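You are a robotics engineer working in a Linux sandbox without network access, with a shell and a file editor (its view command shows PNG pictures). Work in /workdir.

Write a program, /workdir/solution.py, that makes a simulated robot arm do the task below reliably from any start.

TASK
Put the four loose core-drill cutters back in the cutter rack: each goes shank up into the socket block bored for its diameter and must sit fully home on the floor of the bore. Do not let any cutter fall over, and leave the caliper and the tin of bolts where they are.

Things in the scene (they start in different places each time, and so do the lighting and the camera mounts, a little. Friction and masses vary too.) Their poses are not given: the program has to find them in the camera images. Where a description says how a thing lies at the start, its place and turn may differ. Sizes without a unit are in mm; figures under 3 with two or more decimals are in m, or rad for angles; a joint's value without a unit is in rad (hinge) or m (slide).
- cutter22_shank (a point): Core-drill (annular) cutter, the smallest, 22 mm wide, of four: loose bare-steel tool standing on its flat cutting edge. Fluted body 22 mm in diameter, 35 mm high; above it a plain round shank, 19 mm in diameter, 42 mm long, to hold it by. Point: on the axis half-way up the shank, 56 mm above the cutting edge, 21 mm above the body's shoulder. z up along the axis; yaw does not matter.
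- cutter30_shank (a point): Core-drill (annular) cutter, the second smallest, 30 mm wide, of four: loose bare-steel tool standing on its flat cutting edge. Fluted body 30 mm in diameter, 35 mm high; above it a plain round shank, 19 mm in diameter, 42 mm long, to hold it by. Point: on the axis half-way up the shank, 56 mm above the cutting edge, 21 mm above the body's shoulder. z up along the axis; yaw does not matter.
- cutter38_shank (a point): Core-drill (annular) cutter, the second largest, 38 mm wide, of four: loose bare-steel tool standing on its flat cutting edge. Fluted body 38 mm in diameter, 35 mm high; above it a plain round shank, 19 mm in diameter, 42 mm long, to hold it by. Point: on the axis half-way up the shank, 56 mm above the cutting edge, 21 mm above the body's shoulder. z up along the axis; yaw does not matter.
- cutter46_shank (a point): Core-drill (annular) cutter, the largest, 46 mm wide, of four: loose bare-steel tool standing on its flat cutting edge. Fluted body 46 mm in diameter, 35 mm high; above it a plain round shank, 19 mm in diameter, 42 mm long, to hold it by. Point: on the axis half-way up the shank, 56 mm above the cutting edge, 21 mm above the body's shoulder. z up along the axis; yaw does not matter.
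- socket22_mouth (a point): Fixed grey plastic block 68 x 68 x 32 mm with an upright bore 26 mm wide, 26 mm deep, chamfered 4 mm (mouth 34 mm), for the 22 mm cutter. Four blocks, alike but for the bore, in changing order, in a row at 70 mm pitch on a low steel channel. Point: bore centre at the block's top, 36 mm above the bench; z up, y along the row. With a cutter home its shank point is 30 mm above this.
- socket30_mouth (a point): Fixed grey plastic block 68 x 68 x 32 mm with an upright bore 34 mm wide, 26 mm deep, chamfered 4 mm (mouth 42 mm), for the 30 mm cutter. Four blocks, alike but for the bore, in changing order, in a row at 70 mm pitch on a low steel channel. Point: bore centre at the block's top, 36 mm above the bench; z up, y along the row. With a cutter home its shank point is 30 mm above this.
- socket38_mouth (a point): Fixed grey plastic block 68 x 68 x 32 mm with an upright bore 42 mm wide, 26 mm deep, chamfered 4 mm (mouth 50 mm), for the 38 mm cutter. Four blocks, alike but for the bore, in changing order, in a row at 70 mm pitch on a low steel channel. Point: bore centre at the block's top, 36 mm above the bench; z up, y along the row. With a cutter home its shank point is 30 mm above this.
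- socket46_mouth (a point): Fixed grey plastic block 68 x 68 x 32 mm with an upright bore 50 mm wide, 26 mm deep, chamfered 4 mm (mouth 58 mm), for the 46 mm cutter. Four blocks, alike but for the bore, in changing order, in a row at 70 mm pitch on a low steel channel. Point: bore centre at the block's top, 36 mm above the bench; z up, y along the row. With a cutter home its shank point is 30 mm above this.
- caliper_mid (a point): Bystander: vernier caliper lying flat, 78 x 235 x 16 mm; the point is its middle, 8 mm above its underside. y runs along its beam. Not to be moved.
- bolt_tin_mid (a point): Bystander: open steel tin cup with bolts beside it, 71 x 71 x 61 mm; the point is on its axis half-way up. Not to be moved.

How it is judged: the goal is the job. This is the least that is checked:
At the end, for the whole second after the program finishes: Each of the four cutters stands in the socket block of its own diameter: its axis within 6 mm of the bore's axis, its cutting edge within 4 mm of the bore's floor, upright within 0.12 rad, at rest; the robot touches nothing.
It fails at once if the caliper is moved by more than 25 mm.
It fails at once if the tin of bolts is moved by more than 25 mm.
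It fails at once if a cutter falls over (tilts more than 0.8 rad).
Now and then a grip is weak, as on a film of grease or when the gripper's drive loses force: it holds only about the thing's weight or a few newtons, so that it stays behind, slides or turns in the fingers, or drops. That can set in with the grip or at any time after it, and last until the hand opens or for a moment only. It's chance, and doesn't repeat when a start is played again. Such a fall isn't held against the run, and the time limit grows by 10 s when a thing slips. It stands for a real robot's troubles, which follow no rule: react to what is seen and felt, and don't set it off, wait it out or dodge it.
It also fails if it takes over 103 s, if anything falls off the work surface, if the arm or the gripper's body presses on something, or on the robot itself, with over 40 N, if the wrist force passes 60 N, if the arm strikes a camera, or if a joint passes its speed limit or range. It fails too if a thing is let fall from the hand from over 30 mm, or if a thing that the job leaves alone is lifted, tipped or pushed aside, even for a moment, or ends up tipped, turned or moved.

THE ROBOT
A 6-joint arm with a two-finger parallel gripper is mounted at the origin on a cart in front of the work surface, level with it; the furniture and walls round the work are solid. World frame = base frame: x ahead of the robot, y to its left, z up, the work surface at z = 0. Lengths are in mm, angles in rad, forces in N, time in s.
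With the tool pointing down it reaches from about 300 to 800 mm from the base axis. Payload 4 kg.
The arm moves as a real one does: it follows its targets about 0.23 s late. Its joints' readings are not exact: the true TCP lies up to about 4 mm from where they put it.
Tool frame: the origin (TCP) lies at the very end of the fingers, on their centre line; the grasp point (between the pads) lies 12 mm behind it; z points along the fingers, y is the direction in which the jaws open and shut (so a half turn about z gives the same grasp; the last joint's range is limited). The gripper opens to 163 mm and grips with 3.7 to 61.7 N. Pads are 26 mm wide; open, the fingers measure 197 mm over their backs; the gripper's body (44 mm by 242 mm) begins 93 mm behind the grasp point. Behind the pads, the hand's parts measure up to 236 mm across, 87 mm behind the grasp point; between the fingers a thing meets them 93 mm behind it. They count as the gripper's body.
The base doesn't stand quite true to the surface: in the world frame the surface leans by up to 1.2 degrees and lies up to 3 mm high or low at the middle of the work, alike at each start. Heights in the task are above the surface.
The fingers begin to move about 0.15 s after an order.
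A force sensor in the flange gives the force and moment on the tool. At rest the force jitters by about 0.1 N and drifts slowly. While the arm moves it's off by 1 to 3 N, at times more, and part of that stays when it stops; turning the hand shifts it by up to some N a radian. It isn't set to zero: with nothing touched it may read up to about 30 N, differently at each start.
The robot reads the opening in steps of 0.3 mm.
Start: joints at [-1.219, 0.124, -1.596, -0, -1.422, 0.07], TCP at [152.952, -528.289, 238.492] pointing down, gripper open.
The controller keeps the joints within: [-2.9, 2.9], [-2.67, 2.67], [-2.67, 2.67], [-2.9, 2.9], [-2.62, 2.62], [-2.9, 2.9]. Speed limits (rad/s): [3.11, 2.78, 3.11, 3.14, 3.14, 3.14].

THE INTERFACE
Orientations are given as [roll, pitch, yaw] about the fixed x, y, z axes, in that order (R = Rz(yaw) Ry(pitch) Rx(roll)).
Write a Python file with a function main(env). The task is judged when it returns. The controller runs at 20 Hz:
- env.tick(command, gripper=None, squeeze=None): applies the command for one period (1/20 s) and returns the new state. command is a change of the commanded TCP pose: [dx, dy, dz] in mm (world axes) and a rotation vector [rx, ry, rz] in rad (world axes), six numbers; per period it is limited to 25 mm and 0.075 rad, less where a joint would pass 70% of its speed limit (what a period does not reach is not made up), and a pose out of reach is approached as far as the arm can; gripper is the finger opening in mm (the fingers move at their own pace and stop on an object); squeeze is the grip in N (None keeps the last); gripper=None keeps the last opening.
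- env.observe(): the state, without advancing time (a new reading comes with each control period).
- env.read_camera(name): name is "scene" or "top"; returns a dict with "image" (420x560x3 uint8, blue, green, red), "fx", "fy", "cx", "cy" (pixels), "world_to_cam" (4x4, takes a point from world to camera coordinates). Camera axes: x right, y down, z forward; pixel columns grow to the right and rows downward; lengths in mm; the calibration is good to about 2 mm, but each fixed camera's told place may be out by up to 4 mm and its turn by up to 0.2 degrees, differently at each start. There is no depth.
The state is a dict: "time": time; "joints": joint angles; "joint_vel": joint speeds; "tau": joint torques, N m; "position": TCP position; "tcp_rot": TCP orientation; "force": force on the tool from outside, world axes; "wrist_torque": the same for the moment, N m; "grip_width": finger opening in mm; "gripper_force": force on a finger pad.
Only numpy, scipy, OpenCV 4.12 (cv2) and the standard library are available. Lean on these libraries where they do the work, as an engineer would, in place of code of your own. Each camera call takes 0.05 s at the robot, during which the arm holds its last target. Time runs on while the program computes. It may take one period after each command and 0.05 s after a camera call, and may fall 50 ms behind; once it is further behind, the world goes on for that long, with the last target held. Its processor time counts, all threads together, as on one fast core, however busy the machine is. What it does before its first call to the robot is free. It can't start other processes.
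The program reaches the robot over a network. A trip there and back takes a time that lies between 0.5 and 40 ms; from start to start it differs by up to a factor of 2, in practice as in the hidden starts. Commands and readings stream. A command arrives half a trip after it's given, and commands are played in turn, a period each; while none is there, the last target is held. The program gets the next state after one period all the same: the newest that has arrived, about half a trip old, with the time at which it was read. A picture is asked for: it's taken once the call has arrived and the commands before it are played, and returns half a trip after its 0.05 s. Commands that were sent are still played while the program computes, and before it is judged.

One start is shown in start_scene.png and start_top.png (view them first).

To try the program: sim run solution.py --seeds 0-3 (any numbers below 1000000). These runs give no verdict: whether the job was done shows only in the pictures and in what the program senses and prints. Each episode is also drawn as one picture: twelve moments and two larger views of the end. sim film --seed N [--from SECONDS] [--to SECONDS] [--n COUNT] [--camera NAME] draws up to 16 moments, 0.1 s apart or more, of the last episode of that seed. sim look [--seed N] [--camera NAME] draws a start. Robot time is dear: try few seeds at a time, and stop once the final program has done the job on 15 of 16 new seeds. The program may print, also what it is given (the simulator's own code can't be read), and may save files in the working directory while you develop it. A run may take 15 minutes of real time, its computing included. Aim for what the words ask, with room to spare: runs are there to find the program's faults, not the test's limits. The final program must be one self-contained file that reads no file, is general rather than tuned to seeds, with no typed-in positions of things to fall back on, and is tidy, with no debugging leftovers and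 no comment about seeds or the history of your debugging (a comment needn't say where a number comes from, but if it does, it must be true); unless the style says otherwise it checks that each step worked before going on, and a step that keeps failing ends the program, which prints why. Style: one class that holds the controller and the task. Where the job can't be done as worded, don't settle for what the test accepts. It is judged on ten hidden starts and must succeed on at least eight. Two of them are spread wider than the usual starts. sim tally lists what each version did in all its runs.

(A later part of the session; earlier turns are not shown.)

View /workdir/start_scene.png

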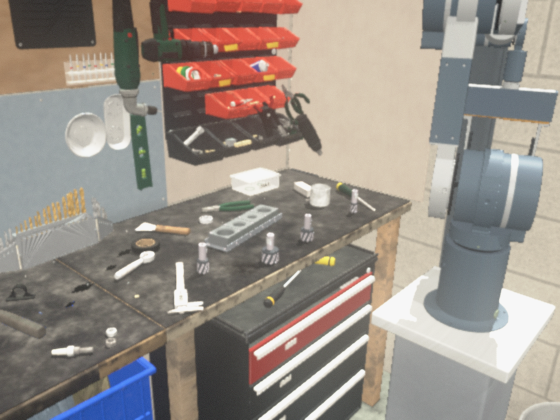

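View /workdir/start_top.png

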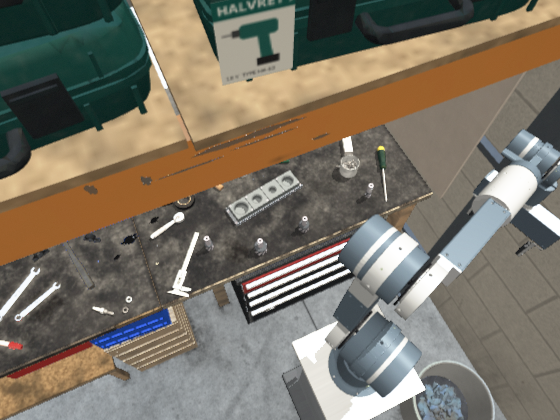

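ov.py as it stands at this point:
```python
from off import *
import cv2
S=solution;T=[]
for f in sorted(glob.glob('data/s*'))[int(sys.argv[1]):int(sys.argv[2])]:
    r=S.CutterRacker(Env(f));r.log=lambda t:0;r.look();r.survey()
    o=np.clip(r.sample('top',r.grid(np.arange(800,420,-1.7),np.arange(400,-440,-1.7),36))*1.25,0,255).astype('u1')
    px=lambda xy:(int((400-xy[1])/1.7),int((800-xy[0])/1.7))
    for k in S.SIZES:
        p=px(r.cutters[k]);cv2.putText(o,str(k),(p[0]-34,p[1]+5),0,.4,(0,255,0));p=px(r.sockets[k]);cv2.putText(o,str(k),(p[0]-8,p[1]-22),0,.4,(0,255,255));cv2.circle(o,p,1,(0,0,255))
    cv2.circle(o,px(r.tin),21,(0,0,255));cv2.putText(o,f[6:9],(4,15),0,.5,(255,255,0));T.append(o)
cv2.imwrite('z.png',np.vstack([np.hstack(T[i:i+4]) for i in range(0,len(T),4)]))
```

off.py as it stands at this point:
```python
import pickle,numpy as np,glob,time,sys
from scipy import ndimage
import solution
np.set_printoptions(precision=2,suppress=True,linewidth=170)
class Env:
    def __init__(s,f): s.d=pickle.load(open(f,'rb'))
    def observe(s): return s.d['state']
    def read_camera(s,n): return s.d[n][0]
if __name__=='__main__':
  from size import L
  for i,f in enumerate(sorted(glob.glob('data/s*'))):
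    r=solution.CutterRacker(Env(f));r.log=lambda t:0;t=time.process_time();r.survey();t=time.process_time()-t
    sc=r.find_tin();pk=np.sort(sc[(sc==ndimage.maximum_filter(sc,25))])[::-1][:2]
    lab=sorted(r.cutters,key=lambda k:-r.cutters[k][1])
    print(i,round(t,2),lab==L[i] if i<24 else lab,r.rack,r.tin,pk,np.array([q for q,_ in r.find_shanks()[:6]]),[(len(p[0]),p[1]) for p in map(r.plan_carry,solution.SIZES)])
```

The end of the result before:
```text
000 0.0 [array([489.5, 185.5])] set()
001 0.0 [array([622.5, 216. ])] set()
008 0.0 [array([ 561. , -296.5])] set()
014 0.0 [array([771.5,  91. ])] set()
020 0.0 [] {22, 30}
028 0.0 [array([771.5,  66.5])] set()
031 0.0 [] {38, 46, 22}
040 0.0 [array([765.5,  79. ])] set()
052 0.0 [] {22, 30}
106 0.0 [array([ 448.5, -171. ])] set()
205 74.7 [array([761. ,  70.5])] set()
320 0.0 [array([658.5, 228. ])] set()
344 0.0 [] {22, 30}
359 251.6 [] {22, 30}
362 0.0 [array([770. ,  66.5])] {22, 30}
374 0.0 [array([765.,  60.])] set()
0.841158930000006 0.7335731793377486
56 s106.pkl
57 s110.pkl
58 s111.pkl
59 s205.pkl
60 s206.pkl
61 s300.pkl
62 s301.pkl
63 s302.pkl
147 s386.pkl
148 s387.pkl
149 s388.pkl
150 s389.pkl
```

```bash
cd /workdir && python3 ov.py 59 91 && cp z.png z1.png && python3 ov.py 91 123 && cp z.png z2.png && python3 ov.py 123 151 && cp z.png z3.png
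```

View /workdir/z1.png

View /workdir/z2.png

View /workdir/z3.png

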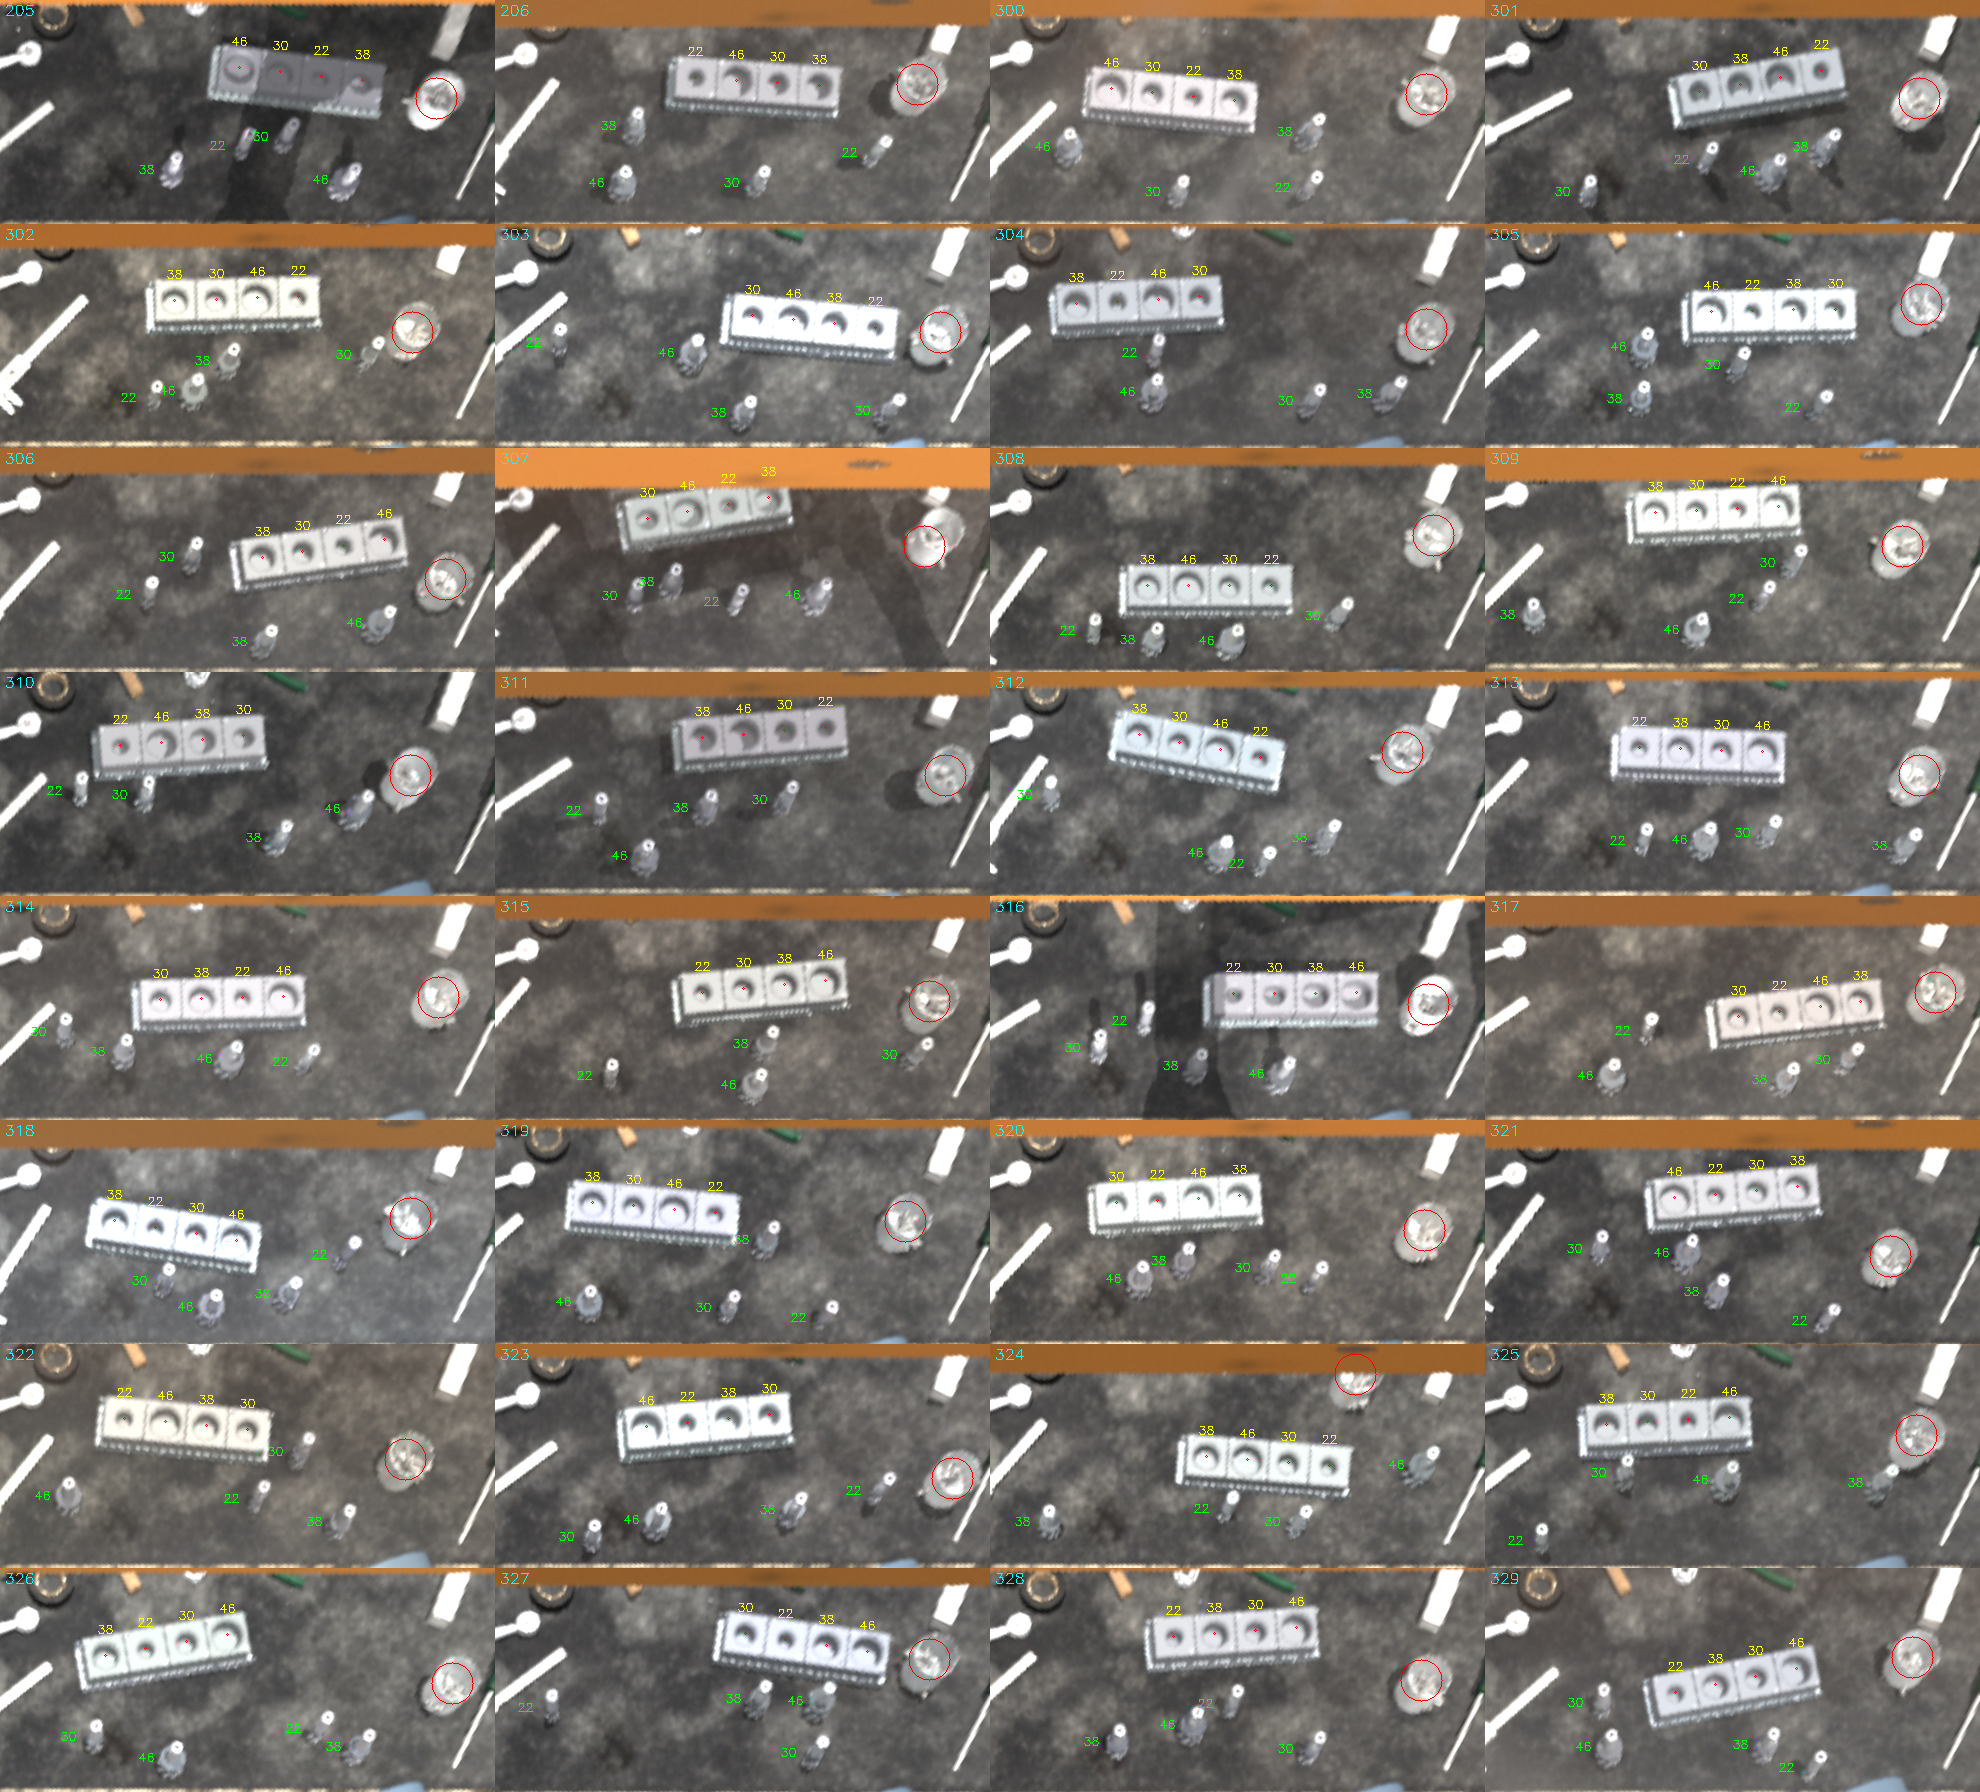

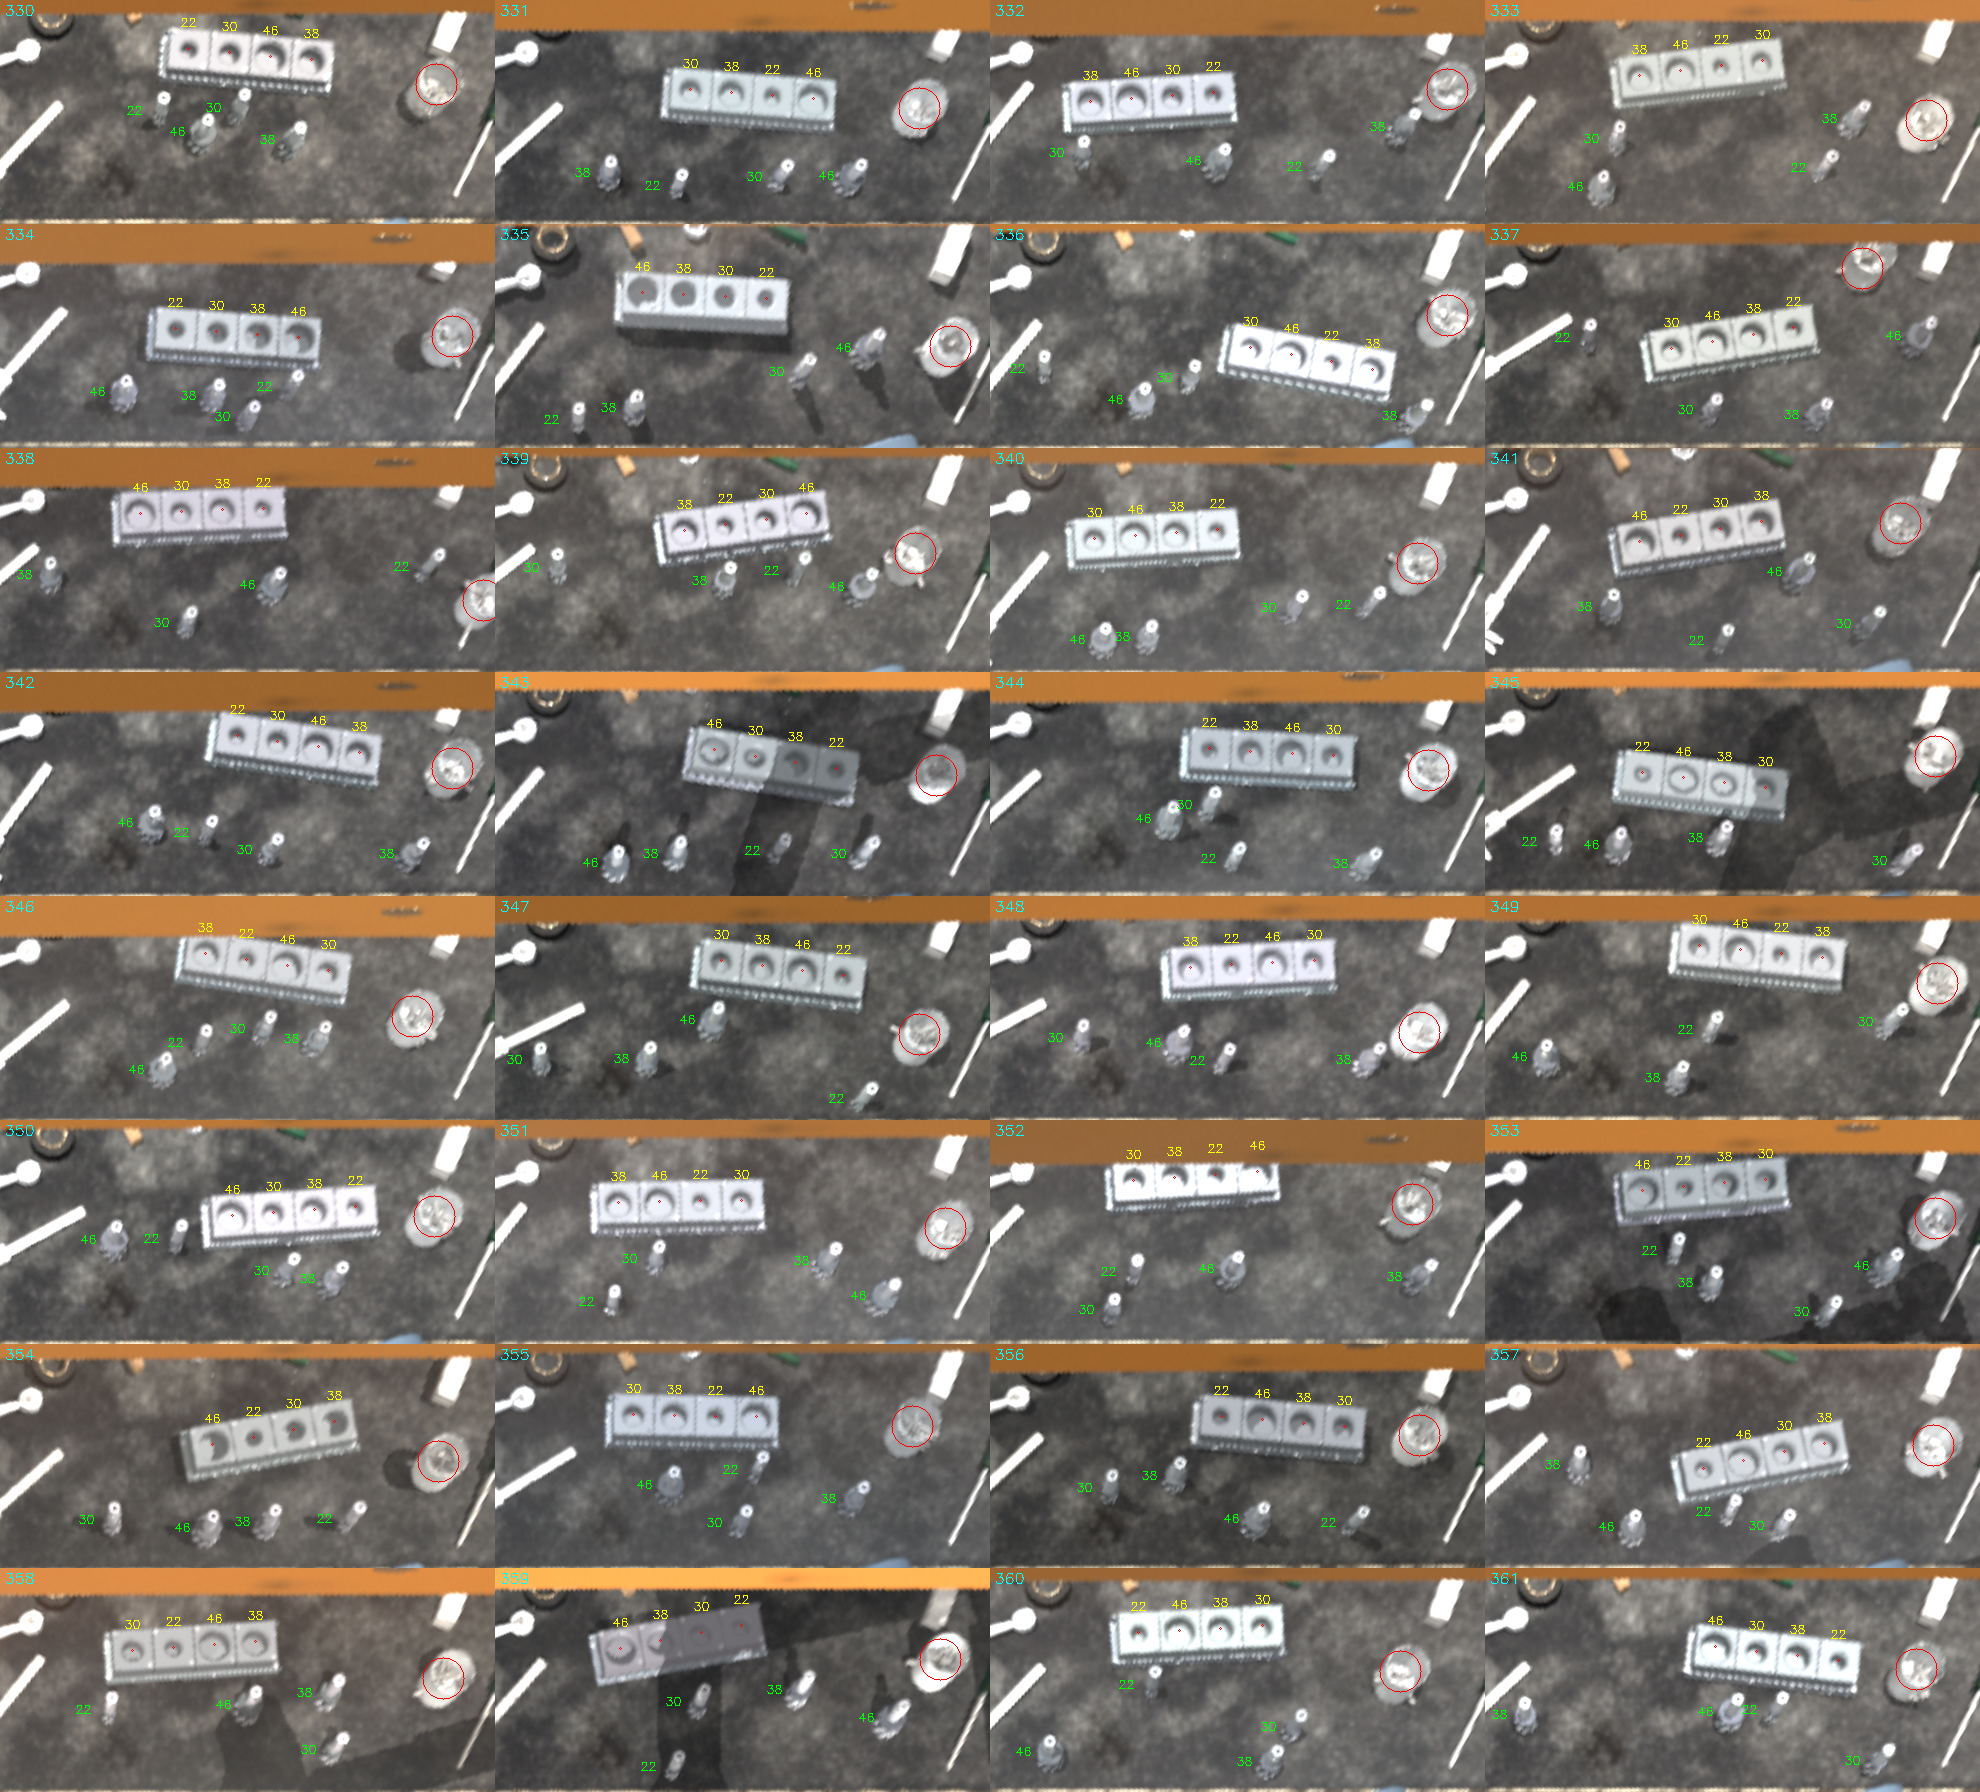

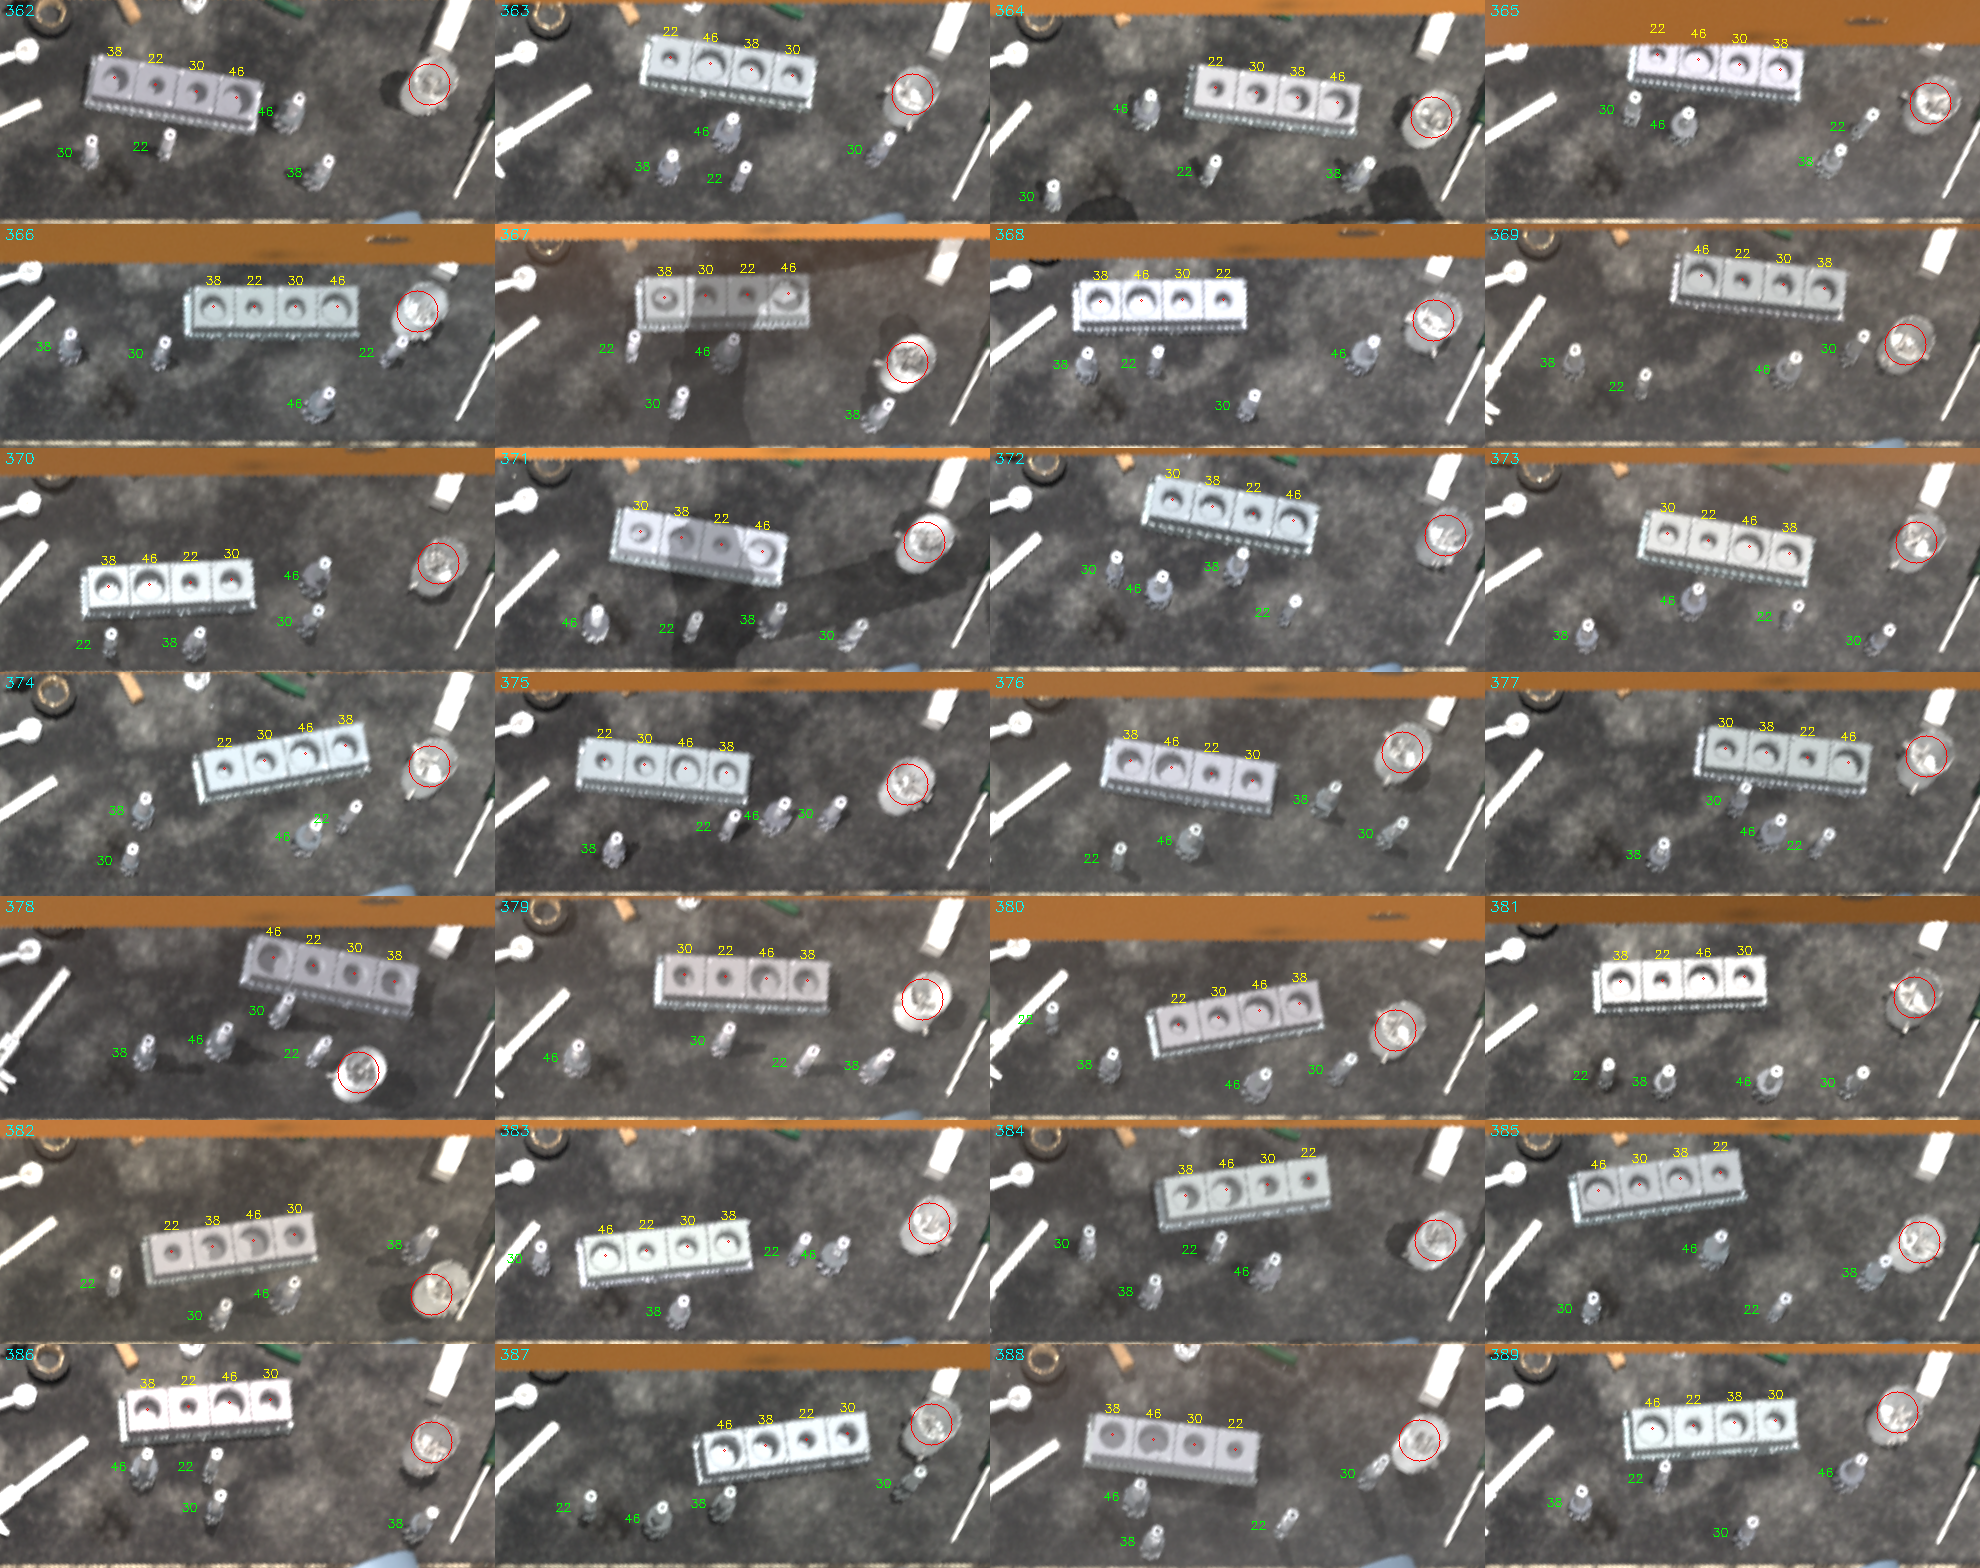

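```bash
cd /workdir && awk 'length>120' solution.py; sim run solution.py --seeds 205,359
```

```text
seed 205: stopped at 113.01 s: out of time (113.01 s, 0.93 s of it while the program computed)
  peaks (forces smoothed over 0.04 s; joint_speed as a share of its limit): {'wrist_N': 26.94, 'joint_speed': 0.4}
  printed:
    [ 13.8 s] the arm reads +3.0, -2.5 mm from the camera
    [ 26.1 s] cutter 22 is in its socket
    [ 36.5 s] cutter 30 is in its socket
    [ 47.3 s] cutter 38 meets the rim at +0.0, +0.0 mm
    [ 49.6 s] cutter 38 meets the rim at -1.0, +2.0 mm
    [ 51.6 s] cutter 38 meets the rim at -3.0, +2.0 mm
    [ 53.7 s] cutter 38 stops 26 mm high; sliding the fingers down its shank
    [ 55.3 s] cutter 38 meets the rim at -5.0, +5.0 mm
    [ 67.1 s] the cutter taken for 38 mm gauges 37.4 mm
    [ 67.1 s] cutter 38: it does not go into its bore; trying again
    [ 77.6 s] cutter 38 meets the rim at -5.0, +7.5 mm
    [ 80.1 s] cutter 38 meets the rim at -7.0, +5.0 mm
    [ 82.1 s] cutter 38 meets the rim at -9.0, +4.0 mm
    [ 84.2 s] cutter 38 stops 26 mm high; sliding the fingers down its shank
    [ 85.7 s] cutter 38 meets the rim at -8.5, +7.0 mm
    [ 87.7 s] cutter 38 meets the rim at -9.0, +7.0 mm
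    [ 89.9 s] cutter 38 meets the rim at -9.5, +5.0 mm
    [101.7 s] the cutter taken for 38 mm gauges 37.4 mm
    [101.7 s] cutter 38: it does not go into its bore; trying again
    [112.1 s] cutter 38 meets the rim at -8.5, +1.5 mm
seed 359: ran (71.33 s, 0.85 s of it while the program computed)
  peaks (forces smoothed over 0.04 s; joint_speed as a share of its limit): {'wrist_N': 10.95, 'joint_speed': 0.4}
  printed:
    [ 14.9 s] the arm reads +6.5, -6.5 mm from the camera
    [ 27.6 s] cutter 22 is in its socket
    [ 38.4 s] cutter 30 is in its socket
    [ 50.1 s] cutter 38 is in its socket
    [ 62.1 s] cutter 46 meets the rim at +0.0, +0.0 mm
    [ 66.0 s] cutter 46 is in its socket
    [ 69.4 s] all four cutters are home
seed 205 drawn, picture: /workdir/pics/film_205_205.png
seed 359 drawn, picture: /workdir/pics/film_205_359.png
2 run
```

View /workdir/pics/film_205_205.png

```bash
cd /workdir && cat > rk.py <<'E'
from off import *
import cv2
T=[]
for s in sys.argv[1:]:
    r=solution.CutterRacker(Env('data/s%03d.pkl'%int(s)));r.look();r.survey();print(r.rack,r.sockets)
    g=r.grid(np.arange(55,-55,-.3),np.arange(170,-170,-.3),0)[...,:2]
    P=r.rack_points(r.rack,g.reshape(-1,2)).reshape(*g.shape[:2],3)
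    o=r.sample('top',P);o=np.clip((np.log(o+1)-3.6)/1.9*255,0,255).astype('u1');o2=o.copy()
    bores=sorted(r.sockets,key=lambda k:r.turned(-r.rack[2],r.sockets[k]-r.rack[:2])[1])
    for p in r.rack_edges(bores)[0].reshape(-1,2): cv2.circle(o2,(int((170-p[1])/.3),int((55-p[0])/.3)),1,(0,0,255),-1)
    T+=[o,o2]
cv2.imwrite('z.png',np.vstack(T))
E
python3 rk.py 205 359
```

View /workdir/z.png

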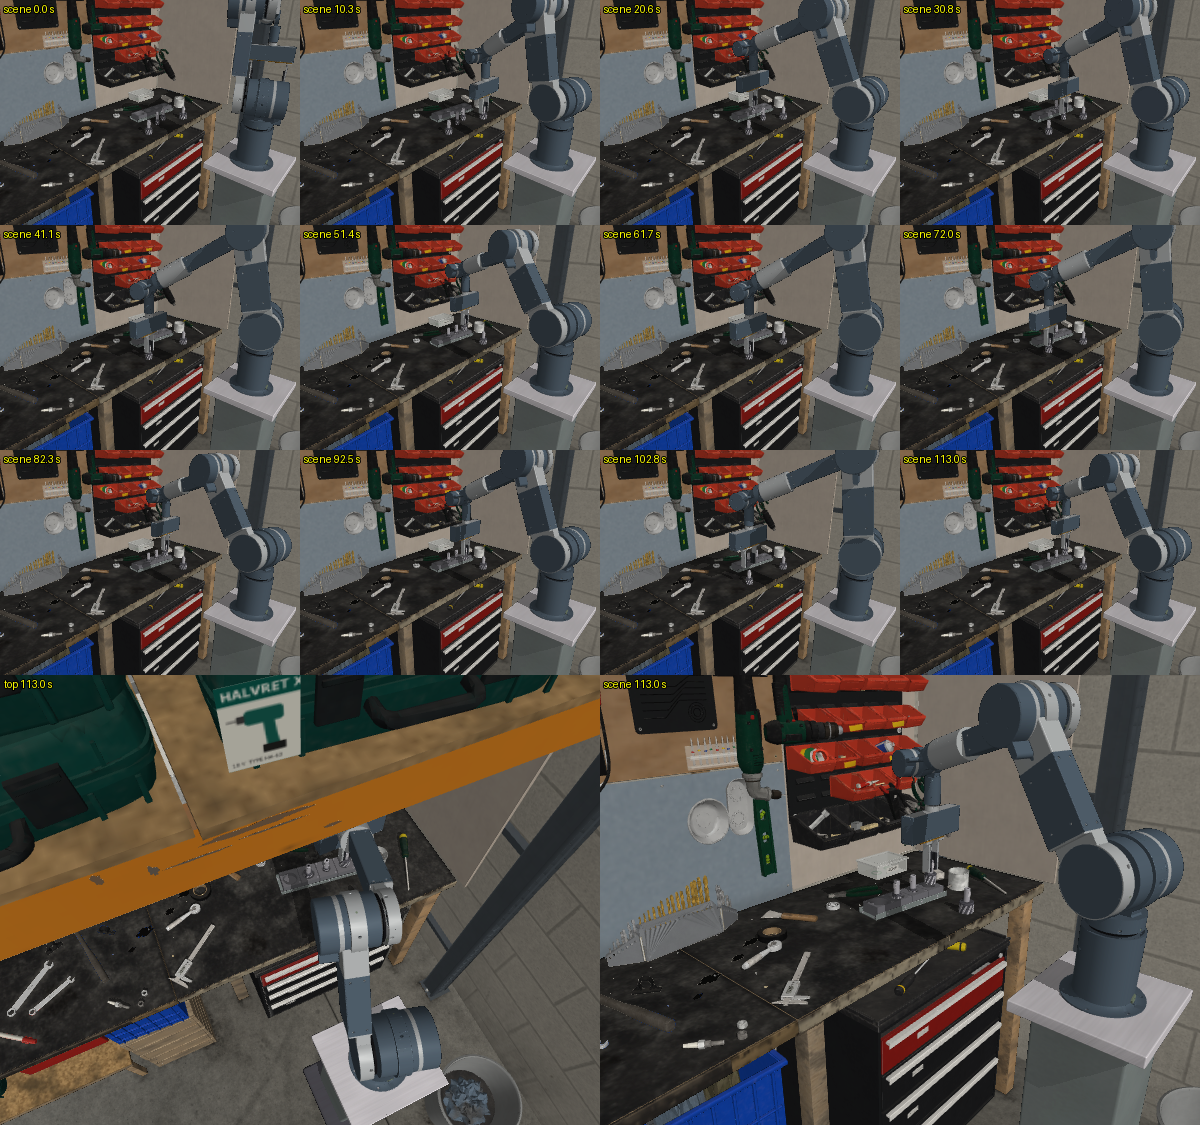

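```text
[ 674.12 -111.92   -0.11] {38: array([ 662.59, -216.28]), 22: array([ 670.28, -146.7 ]), 30: array([677.97, -77.13]), 46: array([685.66,  -7.55])}
[683.15  83.65   0.19] {22: array([702.96, -19.47]), 30: array([689.75,  49.27]), 38: array([676.55, 118.02]), 46: array([663.34, 186.76])}
```

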